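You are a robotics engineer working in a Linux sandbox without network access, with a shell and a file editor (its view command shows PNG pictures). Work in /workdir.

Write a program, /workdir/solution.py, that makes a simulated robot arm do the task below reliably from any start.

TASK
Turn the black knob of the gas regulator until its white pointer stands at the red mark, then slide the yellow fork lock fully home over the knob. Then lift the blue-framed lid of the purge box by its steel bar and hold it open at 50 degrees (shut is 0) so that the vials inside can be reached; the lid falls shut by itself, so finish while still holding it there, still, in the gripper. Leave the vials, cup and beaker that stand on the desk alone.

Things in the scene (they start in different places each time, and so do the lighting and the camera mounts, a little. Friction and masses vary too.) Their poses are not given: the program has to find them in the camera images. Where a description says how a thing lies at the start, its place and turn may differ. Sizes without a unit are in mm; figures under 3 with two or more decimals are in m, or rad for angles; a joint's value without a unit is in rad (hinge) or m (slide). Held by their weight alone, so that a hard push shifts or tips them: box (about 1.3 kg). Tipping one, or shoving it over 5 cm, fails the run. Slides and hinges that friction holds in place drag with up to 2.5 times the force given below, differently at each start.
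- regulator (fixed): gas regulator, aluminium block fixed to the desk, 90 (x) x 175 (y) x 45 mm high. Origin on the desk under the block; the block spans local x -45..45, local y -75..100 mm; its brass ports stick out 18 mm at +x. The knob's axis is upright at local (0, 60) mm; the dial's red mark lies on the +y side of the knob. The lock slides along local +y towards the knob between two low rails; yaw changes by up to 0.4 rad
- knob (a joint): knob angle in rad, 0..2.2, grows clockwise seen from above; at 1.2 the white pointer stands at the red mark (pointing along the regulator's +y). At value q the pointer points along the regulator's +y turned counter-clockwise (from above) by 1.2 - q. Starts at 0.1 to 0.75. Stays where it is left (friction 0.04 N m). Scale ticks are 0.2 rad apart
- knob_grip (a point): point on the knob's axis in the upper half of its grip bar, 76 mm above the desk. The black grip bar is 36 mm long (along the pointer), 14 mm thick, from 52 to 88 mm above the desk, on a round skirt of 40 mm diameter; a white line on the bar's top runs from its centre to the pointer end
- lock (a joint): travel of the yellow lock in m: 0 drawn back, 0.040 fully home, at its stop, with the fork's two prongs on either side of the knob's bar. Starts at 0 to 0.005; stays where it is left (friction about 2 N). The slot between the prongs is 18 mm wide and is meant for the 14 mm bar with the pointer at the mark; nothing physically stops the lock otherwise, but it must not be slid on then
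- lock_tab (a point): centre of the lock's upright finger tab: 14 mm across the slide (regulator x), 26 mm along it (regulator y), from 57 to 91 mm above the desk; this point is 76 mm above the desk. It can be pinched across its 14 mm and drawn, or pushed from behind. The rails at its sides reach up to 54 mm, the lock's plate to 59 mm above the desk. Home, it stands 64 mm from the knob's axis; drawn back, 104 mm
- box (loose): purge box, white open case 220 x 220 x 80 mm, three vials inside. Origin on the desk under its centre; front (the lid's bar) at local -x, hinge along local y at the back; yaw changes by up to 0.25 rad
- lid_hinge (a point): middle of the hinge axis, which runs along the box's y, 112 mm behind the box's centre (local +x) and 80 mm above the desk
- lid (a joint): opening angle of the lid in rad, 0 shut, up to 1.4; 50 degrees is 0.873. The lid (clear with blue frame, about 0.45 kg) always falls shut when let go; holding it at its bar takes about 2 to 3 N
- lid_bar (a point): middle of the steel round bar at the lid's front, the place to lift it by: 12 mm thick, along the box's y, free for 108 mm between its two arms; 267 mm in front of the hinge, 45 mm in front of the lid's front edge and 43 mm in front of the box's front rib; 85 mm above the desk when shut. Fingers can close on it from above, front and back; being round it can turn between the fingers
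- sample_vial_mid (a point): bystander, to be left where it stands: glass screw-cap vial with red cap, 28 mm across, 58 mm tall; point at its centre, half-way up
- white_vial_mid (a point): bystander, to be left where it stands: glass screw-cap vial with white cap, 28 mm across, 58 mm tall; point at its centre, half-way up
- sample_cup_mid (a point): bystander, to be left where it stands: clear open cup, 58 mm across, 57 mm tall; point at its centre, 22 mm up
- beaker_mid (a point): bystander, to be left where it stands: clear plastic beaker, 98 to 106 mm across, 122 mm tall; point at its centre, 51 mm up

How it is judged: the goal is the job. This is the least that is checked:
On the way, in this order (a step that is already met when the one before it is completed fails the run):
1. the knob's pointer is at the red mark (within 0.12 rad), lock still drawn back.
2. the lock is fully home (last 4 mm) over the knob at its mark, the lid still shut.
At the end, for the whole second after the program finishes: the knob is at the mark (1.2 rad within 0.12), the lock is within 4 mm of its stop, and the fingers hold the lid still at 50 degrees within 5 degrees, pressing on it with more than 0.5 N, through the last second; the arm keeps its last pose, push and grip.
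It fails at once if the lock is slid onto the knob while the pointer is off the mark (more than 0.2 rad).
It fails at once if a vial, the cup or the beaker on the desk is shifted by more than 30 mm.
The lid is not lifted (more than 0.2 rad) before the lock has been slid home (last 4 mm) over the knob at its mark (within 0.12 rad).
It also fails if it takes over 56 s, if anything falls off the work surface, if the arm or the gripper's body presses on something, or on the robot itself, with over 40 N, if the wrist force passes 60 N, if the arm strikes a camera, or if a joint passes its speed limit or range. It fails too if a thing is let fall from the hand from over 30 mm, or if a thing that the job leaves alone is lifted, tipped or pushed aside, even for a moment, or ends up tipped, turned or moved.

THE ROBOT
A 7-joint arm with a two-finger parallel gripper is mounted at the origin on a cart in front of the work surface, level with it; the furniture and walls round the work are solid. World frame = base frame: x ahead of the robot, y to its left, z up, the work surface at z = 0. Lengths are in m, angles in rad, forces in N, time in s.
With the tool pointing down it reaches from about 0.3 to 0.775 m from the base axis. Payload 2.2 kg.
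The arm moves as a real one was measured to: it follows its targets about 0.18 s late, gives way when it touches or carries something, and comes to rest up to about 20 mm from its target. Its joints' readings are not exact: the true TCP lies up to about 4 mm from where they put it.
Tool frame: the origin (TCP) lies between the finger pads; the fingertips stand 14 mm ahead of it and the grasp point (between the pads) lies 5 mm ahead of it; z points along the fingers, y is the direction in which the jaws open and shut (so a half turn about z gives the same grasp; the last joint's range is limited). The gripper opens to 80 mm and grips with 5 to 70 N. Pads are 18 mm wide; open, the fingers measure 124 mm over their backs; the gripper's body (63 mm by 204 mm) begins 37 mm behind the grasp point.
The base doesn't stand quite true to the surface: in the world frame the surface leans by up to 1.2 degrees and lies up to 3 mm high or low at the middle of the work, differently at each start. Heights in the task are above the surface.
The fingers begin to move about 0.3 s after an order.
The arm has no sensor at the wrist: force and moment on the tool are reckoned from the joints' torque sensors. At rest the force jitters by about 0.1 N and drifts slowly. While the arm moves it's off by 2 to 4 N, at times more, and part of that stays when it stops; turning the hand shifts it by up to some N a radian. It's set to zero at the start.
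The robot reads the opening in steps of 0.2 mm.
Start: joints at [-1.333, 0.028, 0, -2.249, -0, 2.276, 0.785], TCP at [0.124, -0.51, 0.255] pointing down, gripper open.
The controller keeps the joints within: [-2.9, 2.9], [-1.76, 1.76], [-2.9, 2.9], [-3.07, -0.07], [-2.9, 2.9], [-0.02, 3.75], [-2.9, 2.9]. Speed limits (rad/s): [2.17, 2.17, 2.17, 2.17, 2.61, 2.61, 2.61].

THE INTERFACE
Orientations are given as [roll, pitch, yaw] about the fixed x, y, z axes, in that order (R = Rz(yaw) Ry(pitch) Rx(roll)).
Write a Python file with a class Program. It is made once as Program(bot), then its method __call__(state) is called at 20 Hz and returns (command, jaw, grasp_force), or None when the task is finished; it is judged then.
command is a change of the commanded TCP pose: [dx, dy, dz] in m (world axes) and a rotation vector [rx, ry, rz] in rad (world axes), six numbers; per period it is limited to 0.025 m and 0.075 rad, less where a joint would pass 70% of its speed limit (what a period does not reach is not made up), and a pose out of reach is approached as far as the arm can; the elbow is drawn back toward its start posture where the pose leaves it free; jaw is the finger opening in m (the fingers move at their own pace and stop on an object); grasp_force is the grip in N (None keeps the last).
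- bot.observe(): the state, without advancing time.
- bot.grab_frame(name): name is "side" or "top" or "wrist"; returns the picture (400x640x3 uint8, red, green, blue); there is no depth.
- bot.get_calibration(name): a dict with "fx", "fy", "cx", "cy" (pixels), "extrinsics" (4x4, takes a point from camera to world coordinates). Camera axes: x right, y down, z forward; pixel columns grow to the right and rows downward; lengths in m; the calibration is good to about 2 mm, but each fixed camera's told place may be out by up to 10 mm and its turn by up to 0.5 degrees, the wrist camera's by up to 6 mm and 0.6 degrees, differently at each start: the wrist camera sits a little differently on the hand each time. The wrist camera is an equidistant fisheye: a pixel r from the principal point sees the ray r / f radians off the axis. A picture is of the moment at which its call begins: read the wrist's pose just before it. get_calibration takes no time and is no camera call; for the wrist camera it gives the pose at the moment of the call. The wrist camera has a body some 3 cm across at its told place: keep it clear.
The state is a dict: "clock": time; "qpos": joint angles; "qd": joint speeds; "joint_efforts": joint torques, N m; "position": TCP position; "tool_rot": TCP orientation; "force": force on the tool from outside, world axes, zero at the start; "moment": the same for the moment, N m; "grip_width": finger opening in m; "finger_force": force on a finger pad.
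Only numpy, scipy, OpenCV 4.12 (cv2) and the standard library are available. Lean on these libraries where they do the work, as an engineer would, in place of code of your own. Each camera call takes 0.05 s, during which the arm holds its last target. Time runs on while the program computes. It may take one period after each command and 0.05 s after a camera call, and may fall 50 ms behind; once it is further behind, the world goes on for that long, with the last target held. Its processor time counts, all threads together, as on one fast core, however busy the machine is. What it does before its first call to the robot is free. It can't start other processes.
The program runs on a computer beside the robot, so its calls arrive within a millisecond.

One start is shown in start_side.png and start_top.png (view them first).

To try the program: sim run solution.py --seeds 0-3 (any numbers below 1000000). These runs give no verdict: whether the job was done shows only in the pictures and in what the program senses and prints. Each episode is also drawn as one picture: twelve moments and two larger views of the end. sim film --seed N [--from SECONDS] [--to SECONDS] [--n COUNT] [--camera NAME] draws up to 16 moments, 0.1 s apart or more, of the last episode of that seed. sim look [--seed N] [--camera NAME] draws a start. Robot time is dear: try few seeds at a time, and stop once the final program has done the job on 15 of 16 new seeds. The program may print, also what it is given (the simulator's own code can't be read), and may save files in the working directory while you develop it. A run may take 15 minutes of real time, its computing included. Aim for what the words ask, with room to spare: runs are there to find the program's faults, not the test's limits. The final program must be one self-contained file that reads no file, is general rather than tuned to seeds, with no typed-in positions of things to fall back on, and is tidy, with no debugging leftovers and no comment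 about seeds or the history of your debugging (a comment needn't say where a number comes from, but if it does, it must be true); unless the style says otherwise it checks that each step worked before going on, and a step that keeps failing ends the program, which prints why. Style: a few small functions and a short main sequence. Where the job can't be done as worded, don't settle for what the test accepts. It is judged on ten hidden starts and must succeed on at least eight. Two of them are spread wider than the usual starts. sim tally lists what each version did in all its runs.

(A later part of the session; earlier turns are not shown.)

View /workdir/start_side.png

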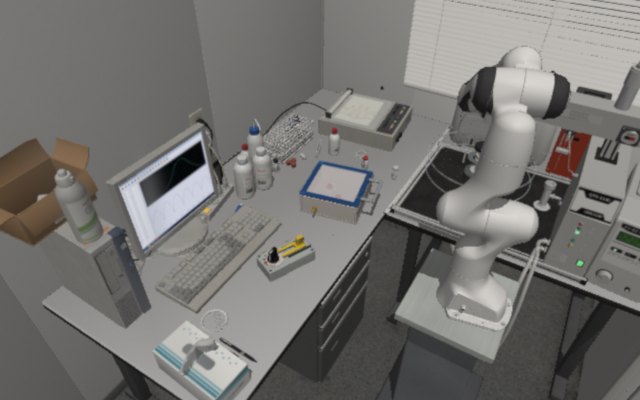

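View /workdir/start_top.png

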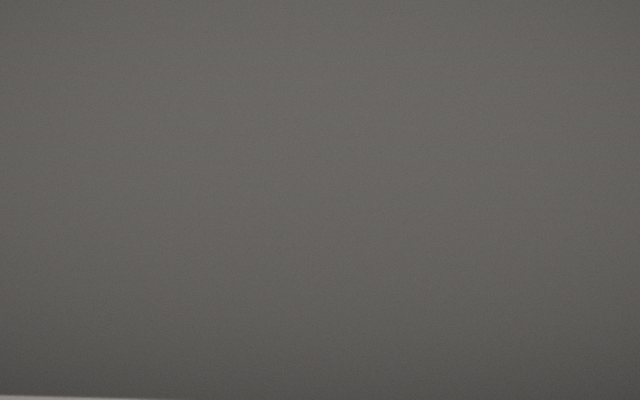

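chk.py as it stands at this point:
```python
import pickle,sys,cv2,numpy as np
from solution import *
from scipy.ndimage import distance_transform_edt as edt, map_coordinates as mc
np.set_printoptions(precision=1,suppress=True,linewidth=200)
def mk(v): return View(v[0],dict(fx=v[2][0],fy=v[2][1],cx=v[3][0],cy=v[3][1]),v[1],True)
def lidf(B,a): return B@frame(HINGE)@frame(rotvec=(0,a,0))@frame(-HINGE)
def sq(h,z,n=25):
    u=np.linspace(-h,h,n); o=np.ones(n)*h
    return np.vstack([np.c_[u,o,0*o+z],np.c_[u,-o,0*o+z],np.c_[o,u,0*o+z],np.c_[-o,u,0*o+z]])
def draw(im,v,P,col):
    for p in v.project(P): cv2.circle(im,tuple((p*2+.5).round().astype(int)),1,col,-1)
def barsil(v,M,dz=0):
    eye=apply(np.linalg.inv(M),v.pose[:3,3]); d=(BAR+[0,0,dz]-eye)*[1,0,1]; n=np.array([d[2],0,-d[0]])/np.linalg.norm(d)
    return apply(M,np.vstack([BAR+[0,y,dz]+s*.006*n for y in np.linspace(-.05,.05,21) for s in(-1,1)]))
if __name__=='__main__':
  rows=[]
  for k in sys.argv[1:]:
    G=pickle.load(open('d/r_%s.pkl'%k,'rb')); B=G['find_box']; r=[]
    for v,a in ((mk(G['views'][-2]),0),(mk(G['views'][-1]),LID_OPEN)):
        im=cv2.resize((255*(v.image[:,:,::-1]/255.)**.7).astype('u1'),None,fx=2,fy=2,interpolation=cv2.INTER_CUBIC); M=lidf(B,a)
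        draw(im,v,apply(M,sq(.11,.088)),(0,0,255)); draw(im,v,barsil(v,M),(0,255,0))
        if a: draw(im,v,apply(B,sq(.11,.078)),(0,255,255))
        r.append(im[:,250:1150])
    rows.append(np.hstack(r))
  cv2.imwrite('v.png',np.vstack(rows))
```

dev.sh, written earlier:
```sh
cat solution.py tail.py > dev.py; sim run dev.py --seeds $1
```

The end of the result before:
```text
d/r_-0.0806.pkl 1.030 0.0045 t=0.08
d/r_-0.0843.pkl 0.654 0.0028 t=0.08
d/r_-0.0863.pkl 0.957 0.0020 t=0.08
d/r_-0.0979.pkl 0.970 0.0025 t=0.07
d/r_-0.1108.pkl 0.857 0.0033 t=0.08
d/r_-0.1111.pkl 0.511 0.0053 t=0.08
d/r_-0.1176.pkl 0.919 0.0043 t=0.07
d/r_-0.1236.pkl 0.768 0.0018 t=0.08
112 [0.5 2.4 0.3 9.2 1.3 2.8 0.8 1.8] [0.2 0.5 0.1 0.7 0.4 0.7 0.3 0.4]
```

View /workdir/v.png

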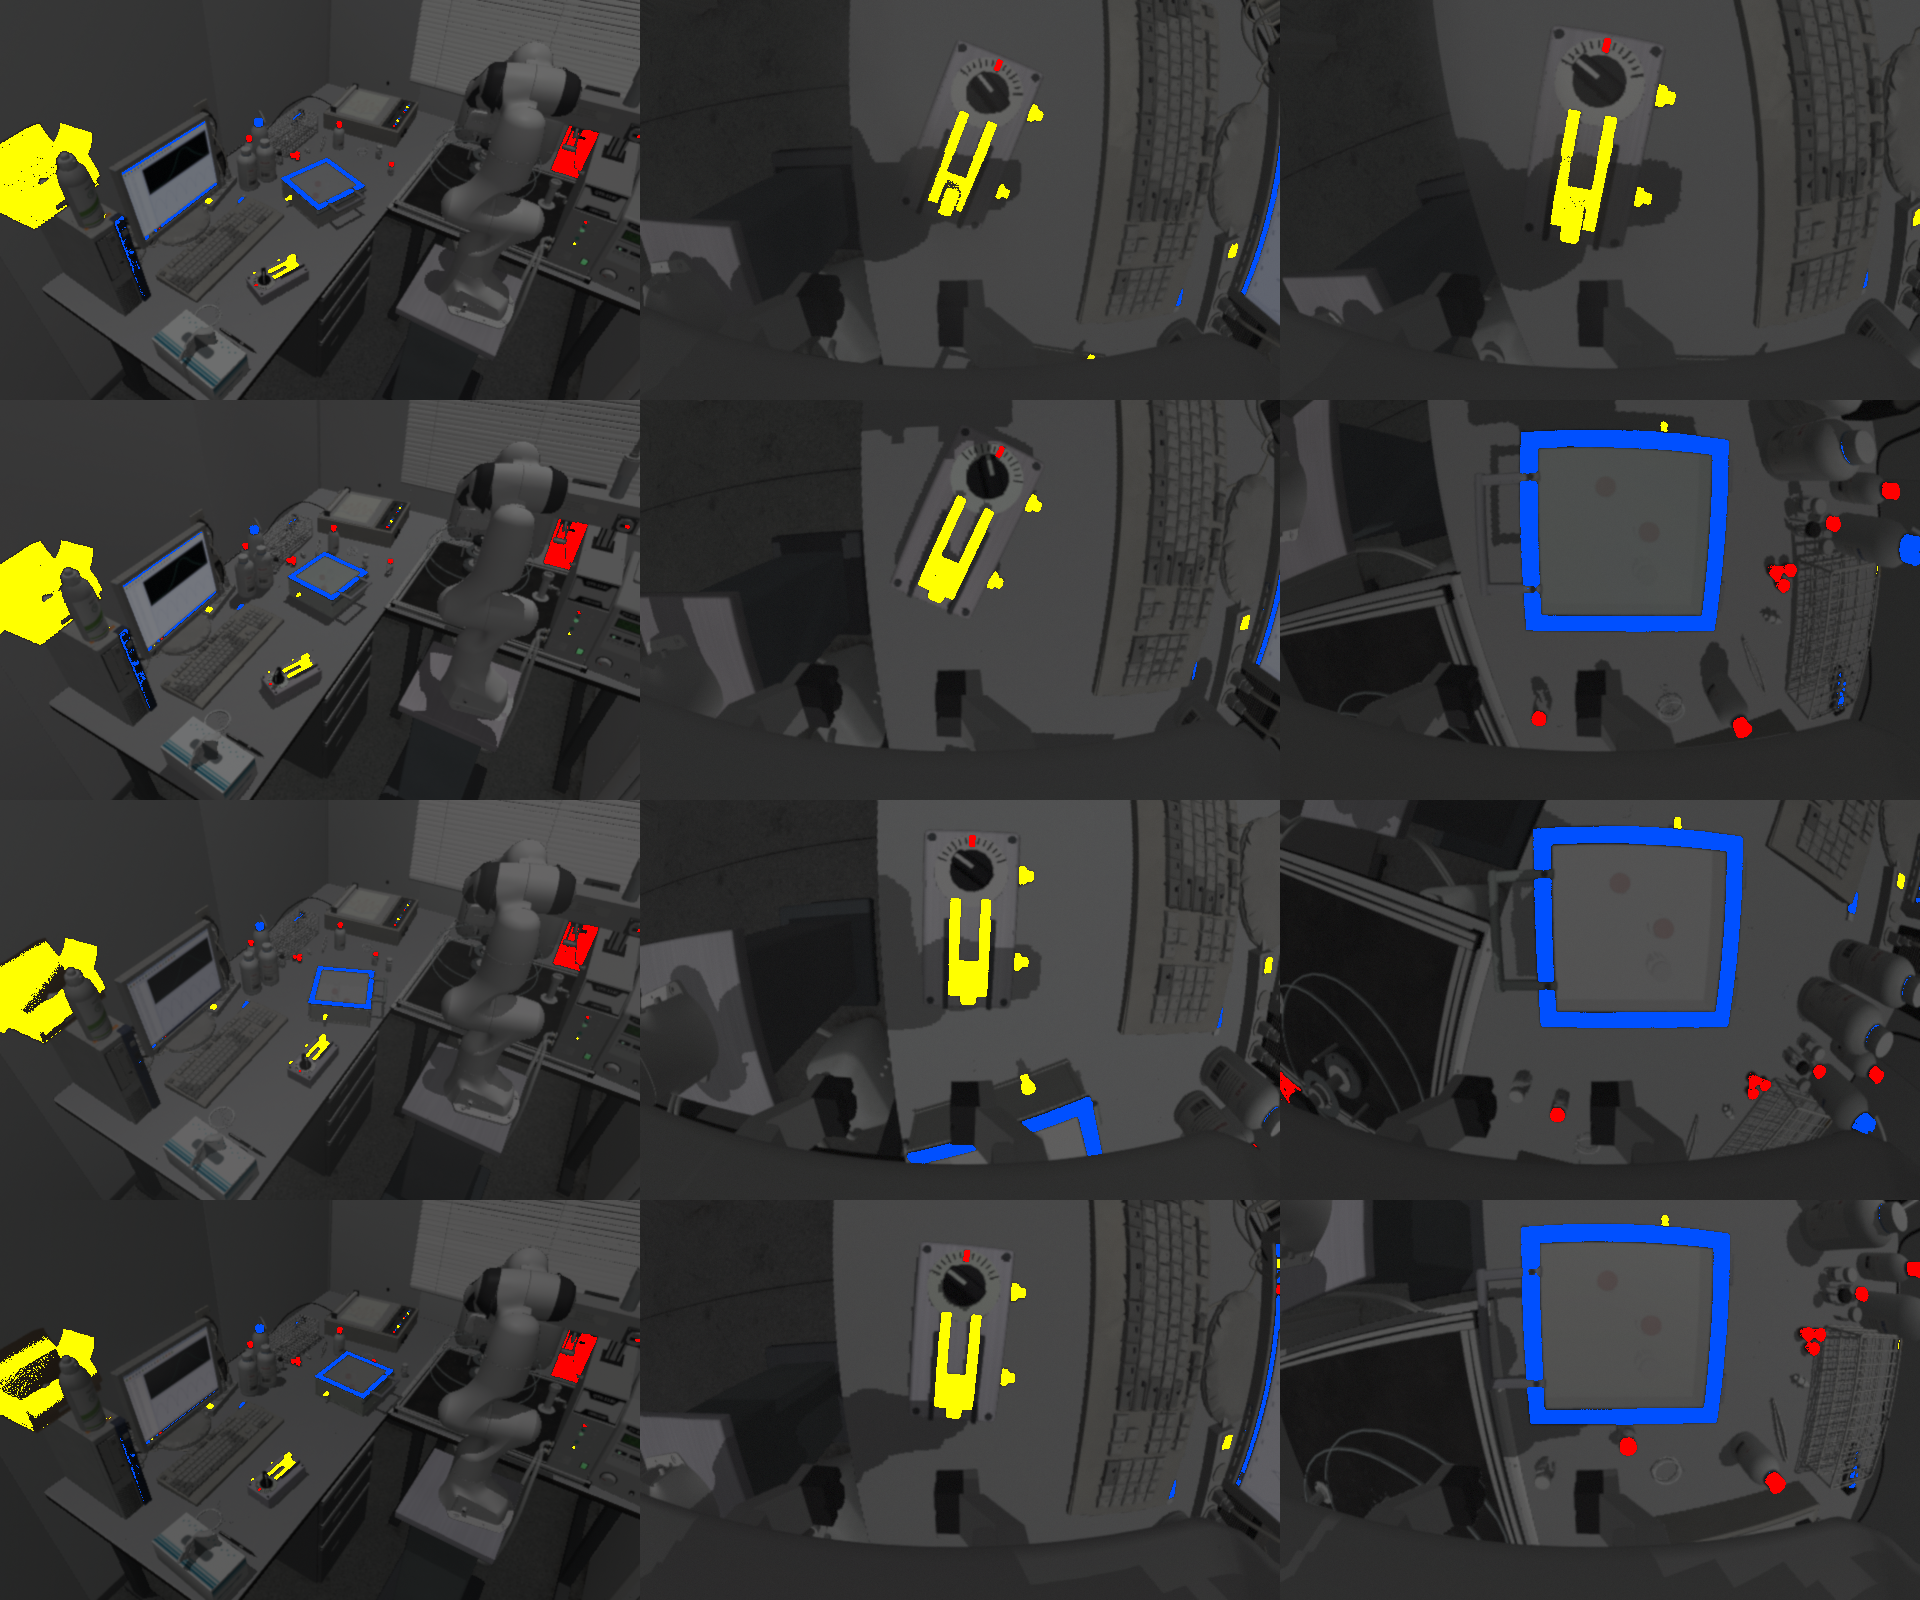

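```bash
cd /workdir; rm d/r_*; md5sum solution.py; cat > sum.sh <<'E'
grep -v -e find_regulator -e drawn -e printed -e find_box $1 | awk '/^seed/{printf "\n%s ",$0;next}/peaks/{sub(/.*\{/,"{");printf "%s\n   ",$0;next}/pointer_a|lock_tr/{printf "%s ",$3;next}/mount/{next}{printf " | %s",$0}'; echo
E
sh dev.sh 2000,3000-3007 > a.log; sh sum.sh a.log; python3 chk3.py
```

View /workdir/v.png

```text
09146d5cfb9a4108c8da057a749ffc75  solution.py

seed 2000: ran (33.65 s, 0.1 s of it while the program computed) {'wrist_N': 10.43, 'joint_speed': 0.46}
   1.0509 0.0048 -0.0386 0.0045 -0.0034 0.0045 -0.0133 0.0403  |     end 32.25 key -0.0806 w 0.011349999999999999 qd 0.005251870080382462
seed 3000: ran (33.04 s, 0.24 s of it while the program computed) {'wrist_N': 13.69, 'joint_speed': 0.46}
   0.5939 0.0025 0.0192 0.0028 0.0001 0.0028 -0.0034 0.0403  |     end 31.6417 key -0.1025 w 0.011349999999999999 qd 0.0013113811935634779
seed 3001: ran (33.45 s, 0.15 s of it while the program computed) {'wrist_N': 11.28, 'joint_speed': 0.5}
   0.8734 0.0018 -0.0067 0.0018 0.0063 0.002 -0.0005 0.04  |     end 32.05 key -0.1041 w 0.011349999999999999 qd 0.002610870947521494
seed 3002: ran (33.5 s, 0.15 s of it while the program computed) {'wrist_N': 11.5, 'joint_speed': 0.55}
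   1.0209 0.001 -0.0029 0.001 -0.0084 0.0013 -0.0009 0.04  |     end 32.1 key -0.1062 w 0.011349999999999999 qd 0.0026685288566179973
seed 3003: ran (33.2 s, 0.2 s of it while the program computed) {'wrist_N': 8.47, 'joint_speed': 0.47}
   0.8398 0.0058 0.0018 0.0058 -0.0166 0.0058 0.0001 0.0408  |     end 31.8 key -0.1044 w 0.011349999999999999 qd 0.0019678668980726097
seed 3004: ran (34.29 s, 0.14 s of it while the program computed) {'wrist_N': 10.78, 'joint_speed': 0.47}
   0.9951 0.002 -0.0039 0.0018 0.0025 0.002 0.0083 0.0403  |     end 32.8917 key -0.1090 w 0.011349999999999999 qd 0.002160893992438955
seed 3005: ran (33.4 s, 0.15 s of it while the program computed) {'wrist_N': 12.24, 'joint_speed': 0.47}
   0.7441 0.0005 0.0011 0.0005 -0.0166 0.0008 -0.0037 0.04  |     end 32.0 key -0.0864 w 0.011349999999999999 qd 0.0033119322275678522
seed 3006: ran (33.86 s, 0.16 s of it while the program computed) {'wrist_N': 10.36, 'joint_speed': 0.48}
   0.8828 0.0045 0.0463 0.0045 0.0013 0.0043 0.0126 0.0405  |     end 32.4583 key -0.1182 w 0.011349999999999999 qd 0.0018939014779740537
seed 3007: ran (33.05 s, 0.15 s of it while the program computed) {'wrist_N': 11.6, 'joint_speed': 0.45}
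   0.4629 0.0033 -0.0008 0.0033 -0.0158 0.0033 -0.0131 0.0403  |     end 31.65 key -0.1056 w 0.011349999999999999 qd 0.0021837786473124328 | 9 run
-0.1025 shift 0 lid(vis) 49.4 lid(arm) 50.7 | body end z 129.3 | last s move 0.01 mm, pad 20 N
-0.0806 shift 4 lid(vis) 48.8 lid(arm) 50.3 | body end z 129.6 | last s move 0.01 mm, pad 20 N
-0.1062 shift 1 lid(vis) 49.4 lid(arm) 50.4 | body end z 128.8 | last s move 0.02 mm, pad 20 N
-0.1041 shift 2 lid(vis) 49.4 lid(arm) 50.1 | body end z 128.5 | last s move 0.01 mm, pad 20 N
-0.1044 shift -1 lid(vis) 50.0 lid(arm) 50.6 | body end z 130.8 | last s move 0.10 mm, pad 20 N
-0.0864 shift -1 lid(vis) 49.7 lid(arm) 50.6 | body end z 129.7 | last s move 0.05 mm, pad 20 N
-0.1090 shift 1 lid(vis) 49.4 lid(arm) 50.4 | body end z 127.0 | last s move 0.01 mm, pad 20 N
-0.1182 shift 0 lid(vis) 49.7 lid(arm) 50.4 | body end z 130.4 | last s move 0.01 mm, pad 20 N
-0.1056 shift 1 lid(vis) 49.1 lid(arm) 50.5 | body end z 130.5 | last s move 0.01 mm, pad 20 N
```

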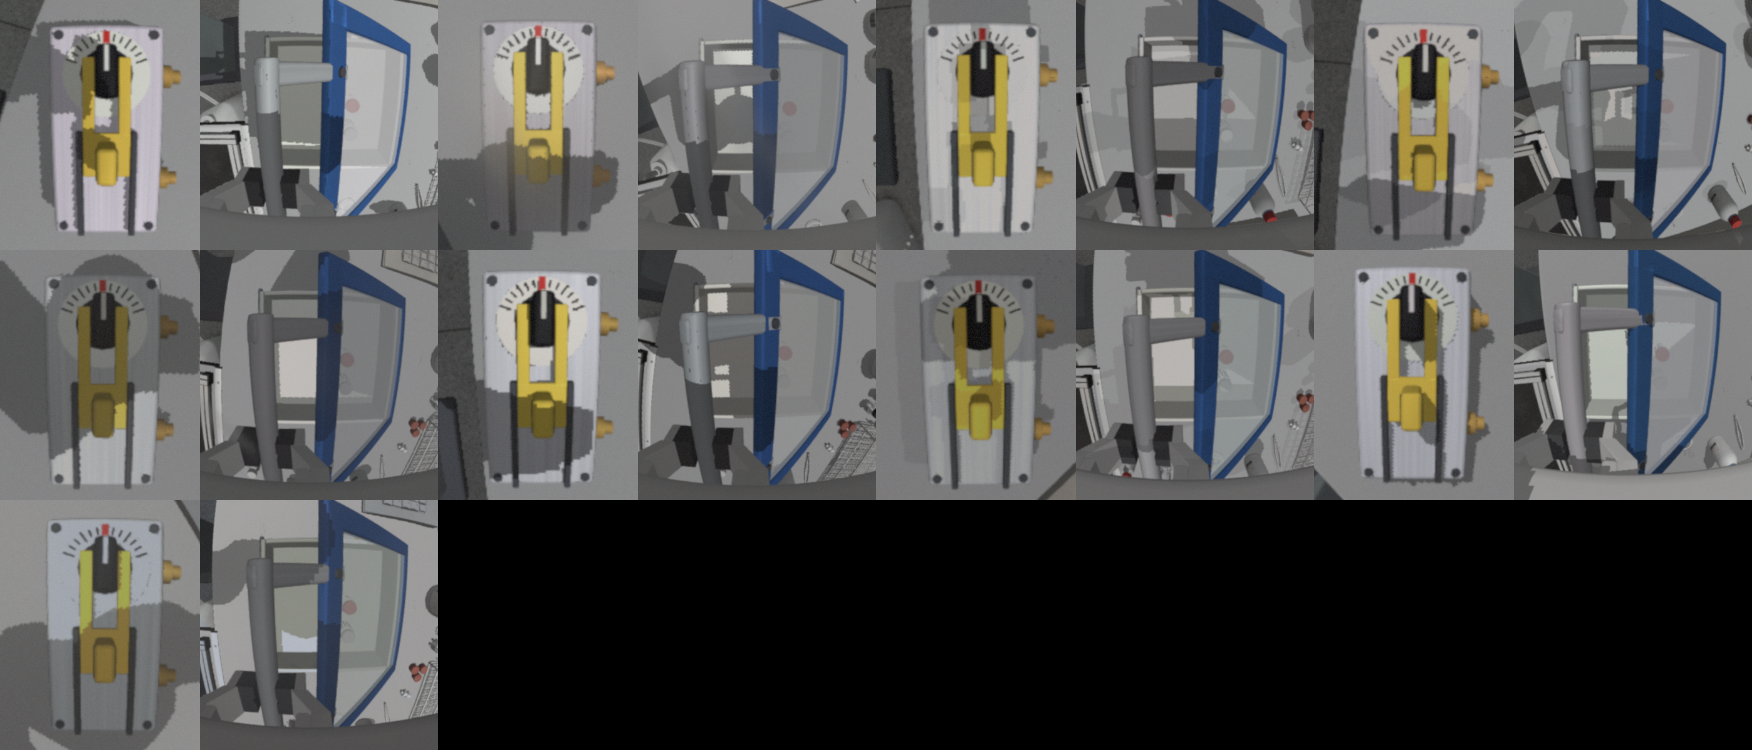

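```bash
cd /workdir; sh dev.sh 3008-3015 > b.log; sh sum.sh b.log; python3 chk3.py $(grep -o 'key [-0-9.]*' b.log | cut -c5-); python3 - <<'E'
import pickle,glob,cv2,numpy as np,sys
sys.argv=['x']
from chk import *
T=[]
for f in sorted(glob.glob('d/r_*')):
    G=pickle.load(open(f,'rb')); c=G['side0'][1]; r=[]
    v=View(G['side0'][0],c,c['extrinsics'],False)
    for P,w in (((.6,.49,.02),38),((.53,-.45,.03),48)):
        u,y=v.project(np.array(P)).astype(int)
        r.append(np.vstack([cv2.resize(i[y-28:y+28,u-w:u+w,::-1],None,fx=2.5,fy=2.5,interpolation=cv2.INTER_CUBIC) for i in (G['side0'][0],G['side1'])]))
    T.append(cv2.copyMakeBorder(np.hstack(r),3,3,3,3,0))
T+=[T[0]*0]*(-len(T)%4)
cv2.imwrite('v2.png',np.vstack([np.hstack(T[i:i+4]) for i in range(0,len(T),4)]))
E
```

View /workdir/v.png

View /workdir/v2.png

```text

seed 3008: ran (33.8 s, 0.2 s of it while the program computed) {'wrist_N': 13.09, 'joint_speed': 0.41}
   0.5489 0.001 0.0014 0.001 0.0062 0.001 0.0018 0.0405  |     end 32.4 key -0.1119 w 0.011349999999999999 qd 0.003958734701809981
seed 3009: ran (33.25 s, 0.15 s of it while the program computed) {'wrist_N': 10.55, 'joint_speed': 0.48}
   0.6985 0.0023 0.0004 0.0023 0.0009 0.0023 -0.008 0.0403  |     end 31.85 key -0.1082 w 0.011349999999999999 qd 0.001709172986829491
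seed 3010: ran (32.66 s, 0.16 s of it while the program computed) {'wrist_N': 10.3, 'joint_speed': 0.41}
   0.495 0.0053 0.001 0.0053 0.0047 0.0053 -0.0079 0.0403  |     end 31.2583 key -0.0968 w 0.011349999999999999 qd 0.00467422926865234
seed 3011: ran (33.27 s, 0.22 s of it while the program computed) {'wrist_N': 13.08, 'joint_speed': 0.43}
   0.4831 0.003 0.0051 0.003 0.0018 0.003 0.0006 0.0405  |     end 31.8667 key -0.1246 w 0.011349999999999999 qd 0.002083531934365515
seed 3012: ran (32.73 s, 0.08 s of it while the program computed) {'wrist_N': 8.13, 'joint_speed': 0.47}
   0.8131 0.0028 0.0032 0.0028 0.0072 0.0028 0.0102 0.0403  |     end 31.3333 key -0.0924 w 0.011349999999999999 qd 0.002148795105678461
seed 3013: ran (34.5 s, 0.15 s of it while the program computed) {'wrist_N': 8.95, 'joint_speed': 0.47}
   1.079 0.0035 -0.0098 0.0035 0.0012 0.0035 -0.0053 0.04  |     end 33.1 key -0.0530 w 0.011349999999999999 qd 0.0012160946364886144
seed 3014: ran (34.71 s, 0.16 s of it while the program computed) {'wrist_N': 7.83, 'joint_speed': 0.5}
   0.649 0.001 -0.0115 0.0013 0.0011 0.0013 0.0002 0.0405  |     end 33.3083 key -0.1059 w 0.011349999999999999 qd 0.001677193091944555
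seed 3015: ran (33.18 s, 0.28 s of it while the program computed) {'wrist_N': 9.02, 'joint_speed': 0.48}
   0.8601 0.0025 0.0015 0.0023 0.0057 0.0023 -0.0089 0.0405  |     end 31.7833 key -0.1103 w 0.011349999999999999 qd 0.002539920324762036 | 8 run
-0.1119 shift 1 lid(vis) 49.7 lid(arm) 50.2 | body end z 130.3 | last s move 0.01 mm, pad 20 N
-0.1082 shift -1 lid(vis) 49.7 lid(arm) 50.9 | body end z 129.4 | last s move 0.01 mm, pad 20 N
-0.0968 shift -2 lid(vis) 50.3 lid(arm) 50.8 | body end z 130.2 | last s move 0.01 mm, pad 20 N
-0.1246 shift 7 lid(vis) 47.9 lid(arm) 50.3 | body end z 128.9 | last s move 0.17 mm, pad 20 N
-0.0924 shift 6 lid(vis) 48.2 lid(arm) 50.2 | body end z 129.0 | last s move 0.19 mm, pad 20 N
-0.0530 shift 2 lid(vis) 49.4 lid(arm) 50.2 | body end z 129.5 | last s move 0.01 mm, pad 20 N
-0.1059 shift 1 lid(vis) 49.4 lid(arm) 50.6 | body end z 130.9 | last s move 0.31 mm, pad 20 N
-0.1103 shift 1 lid(vis) 49.4 lid(arm) 50.6 | body end z 128.3 | last s move 0.29 mm, pad 20 N
```

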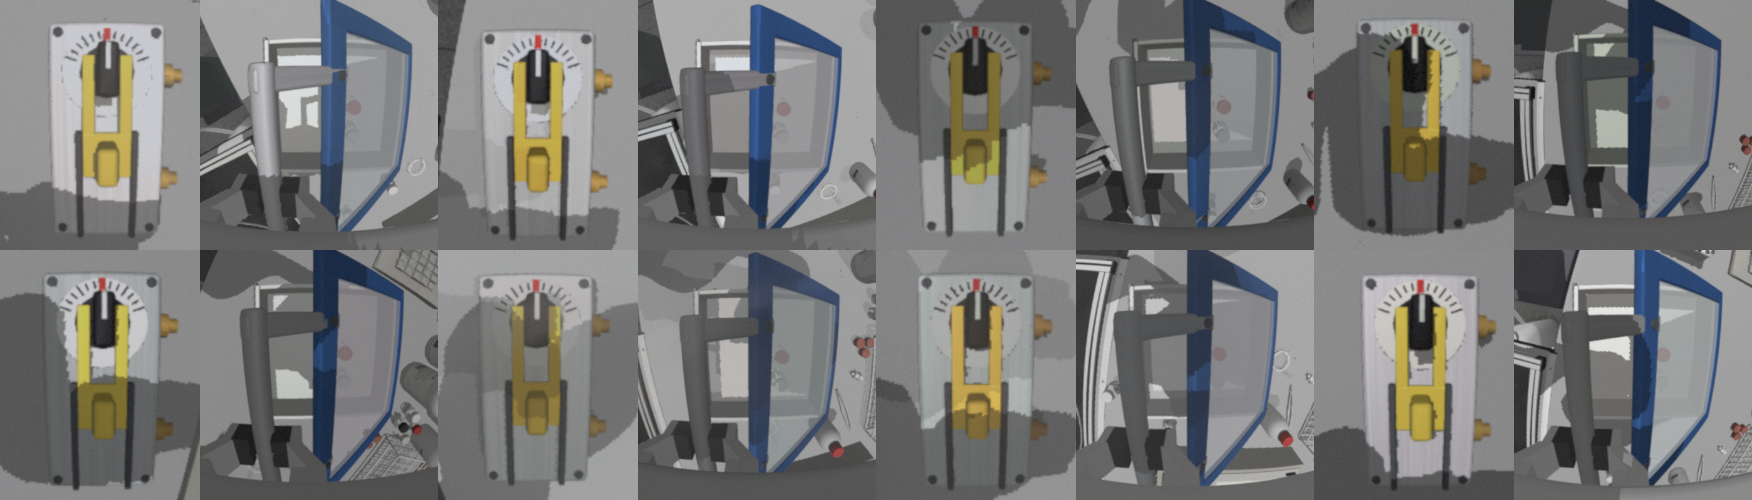

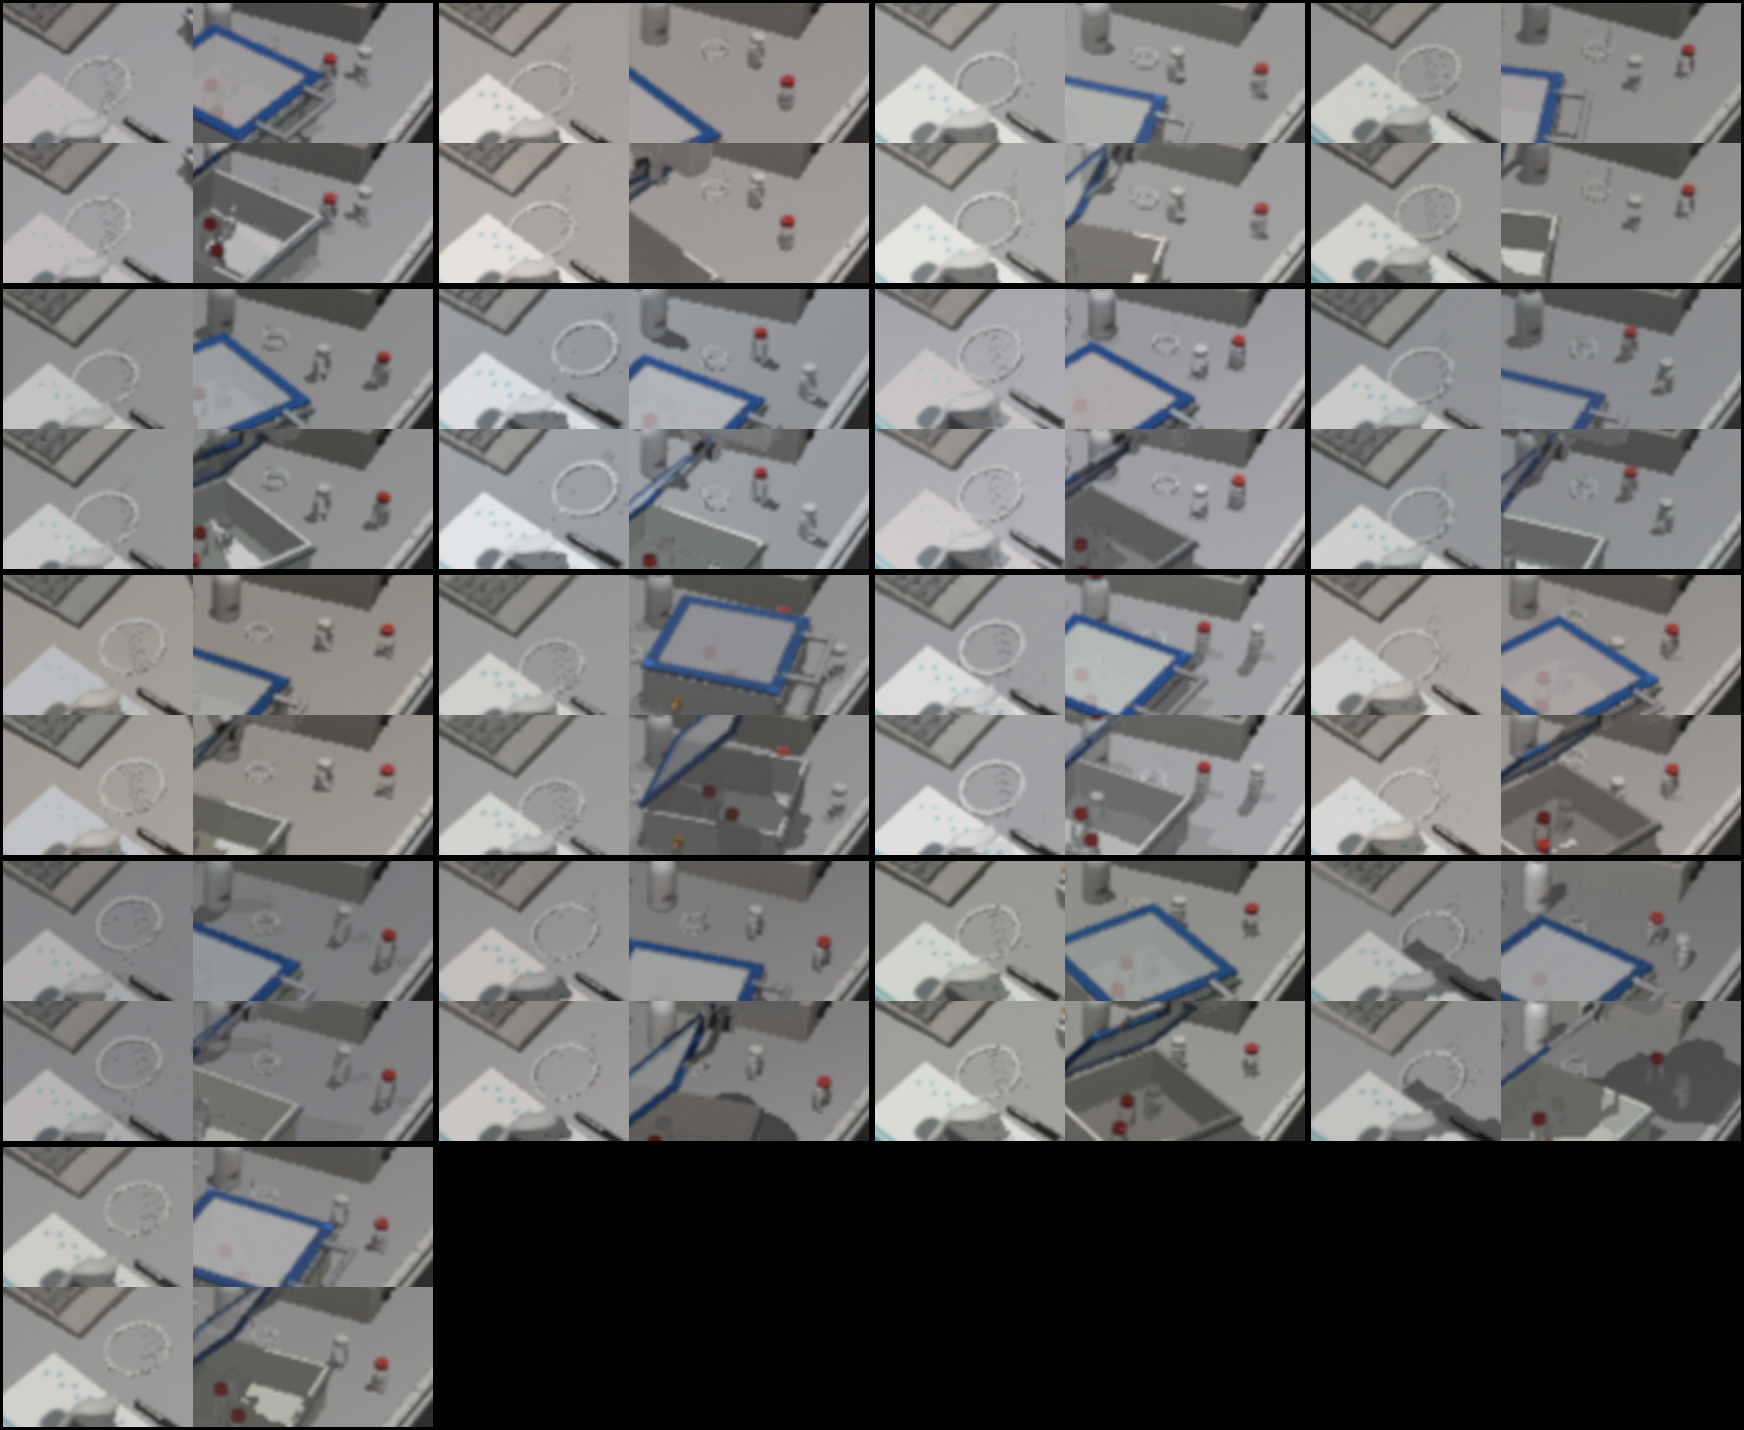

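```bash
cd /workdir; md5sum solution.py; sim run solution.py --seeds 3016 | tee c.log; cp $(grep -o '/workdir/pics/.*png' c.log) v.png; sim tally | tail -20; mkdir -p dev; mv *.log *.sh d $(ls *.py | grep -v '^solution.py') v2.png dev/; rm -rf __pycache__; grep -n -i -E 'seed|debug|open\(' solution.py; ls
```

View /workdir/v.png

```text
09146d5cfb9a4108c8da057a749ffc75  solution.py
seed 3016: ran (33.34 s, 0.14 s of it while the program computed)
  peaks (forces smoothed over 0.04 s; joint_speed as a share of its limit): {'wrist_N': 11.54, 'joint_speed': 0.48}
seed 3016 drawn, picture: /workdir/pics/film_50_3016.png
1 run
version 1, probe0.py: 8 runs, on seeds 0-7; peak wrist force 0 N, highest fall 0 mm, largest shift of a thing to be left alone 0 mm
version 2, probe1.py: 2 runs, on seeds 0-1; peak wrist force 2 N, highest fall 0 mm, largest shift of a thing to be left alone 0 mm
version 3, probe2.py: 3 runs, on seeds 2-4; peak wrist force 2 N, highest fall 0 mm, largest shift of a thing to be left alone 0 mm
version 4, dev.py: 1 runs, on seeds 1; peak wrist force 15 N, highest fall 0 mm, largest shift of a thing to be left alone 0 mm
version 5, dev.py: 2 runs, on seeds 1-2; peak wrist force 11 N, highest fall 0 mm, largest shift of a thing to be left alone 0 mm
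version 6, dev.py: 3 runs, on seeds 1,3,6; peak wrist force 12 N, highest fall 0 mm, largest shift of a thing to be left alone 0 mm
version 7, dev.py: 4 runs, on seeds 0,100-102; peak wrist force 13 N, highest fall 0 mm, largest shift of a thing to be left alone 0 mm
version 8, dev.py: 9 runs, on seeds 100,2000-2007; peak wrist force 14 N, highest fall 0 mm, largest shift of a thing to be left alone 0 mm
version 9, dev.py: 17 runs, on seeds 2000,3000-3015; peak wrist force 14 N, highest fall 0 mm, largest shift of a thing to be left alone 0 mm
version 10, solution.py as it stands: 1 runs, on seeds 3016; peak wrist force 12 N, highest fall 0 mm, largest shift of a thing to be left alone 0 mm
dev
pics
solution.py
start_side.png
start_top.png
v.png
```

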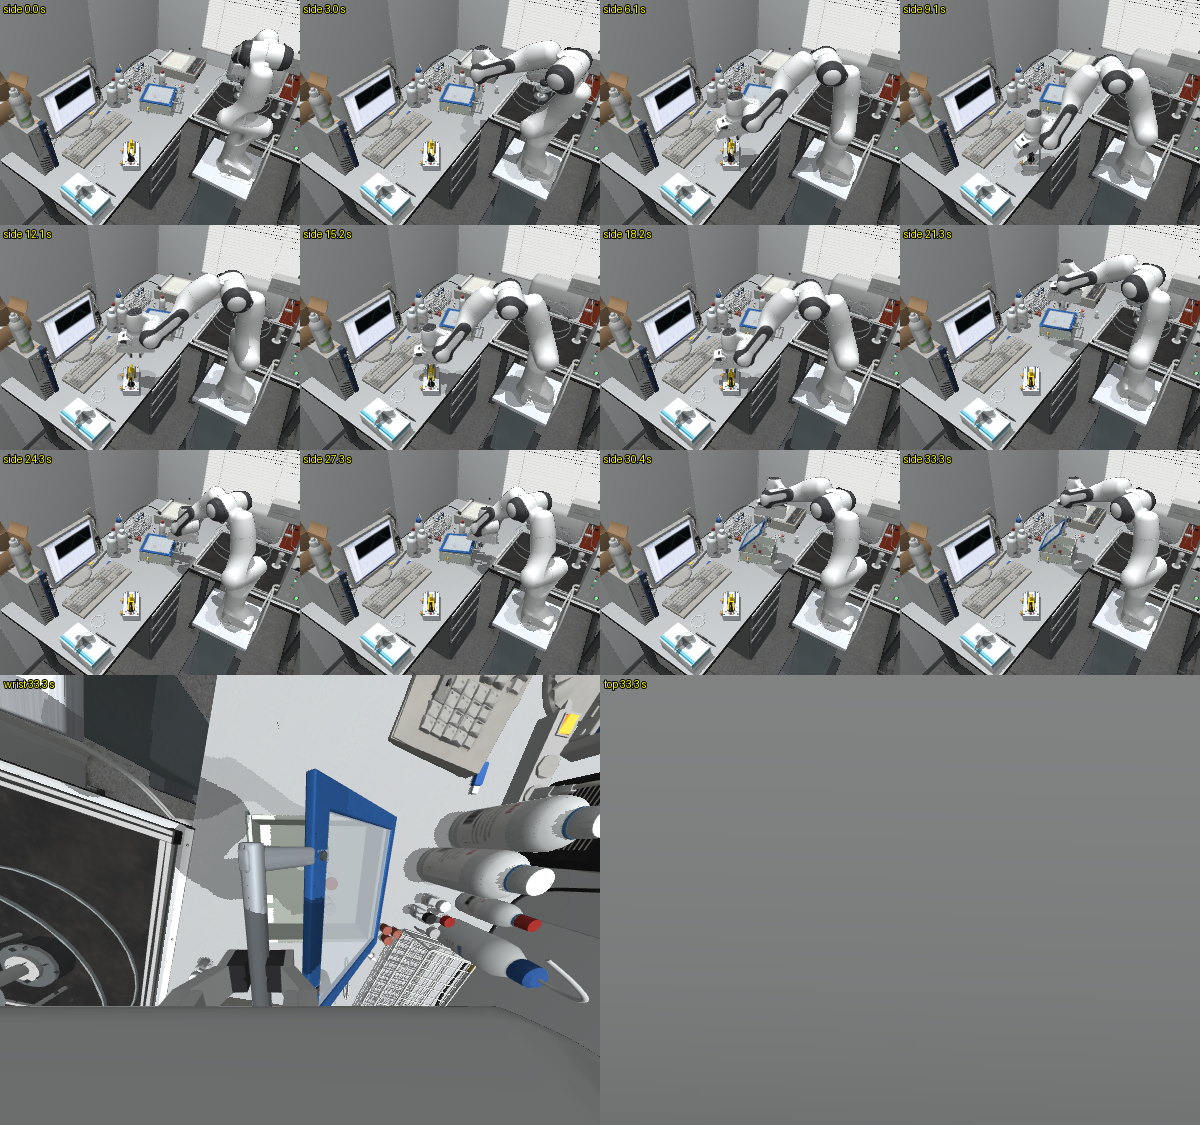

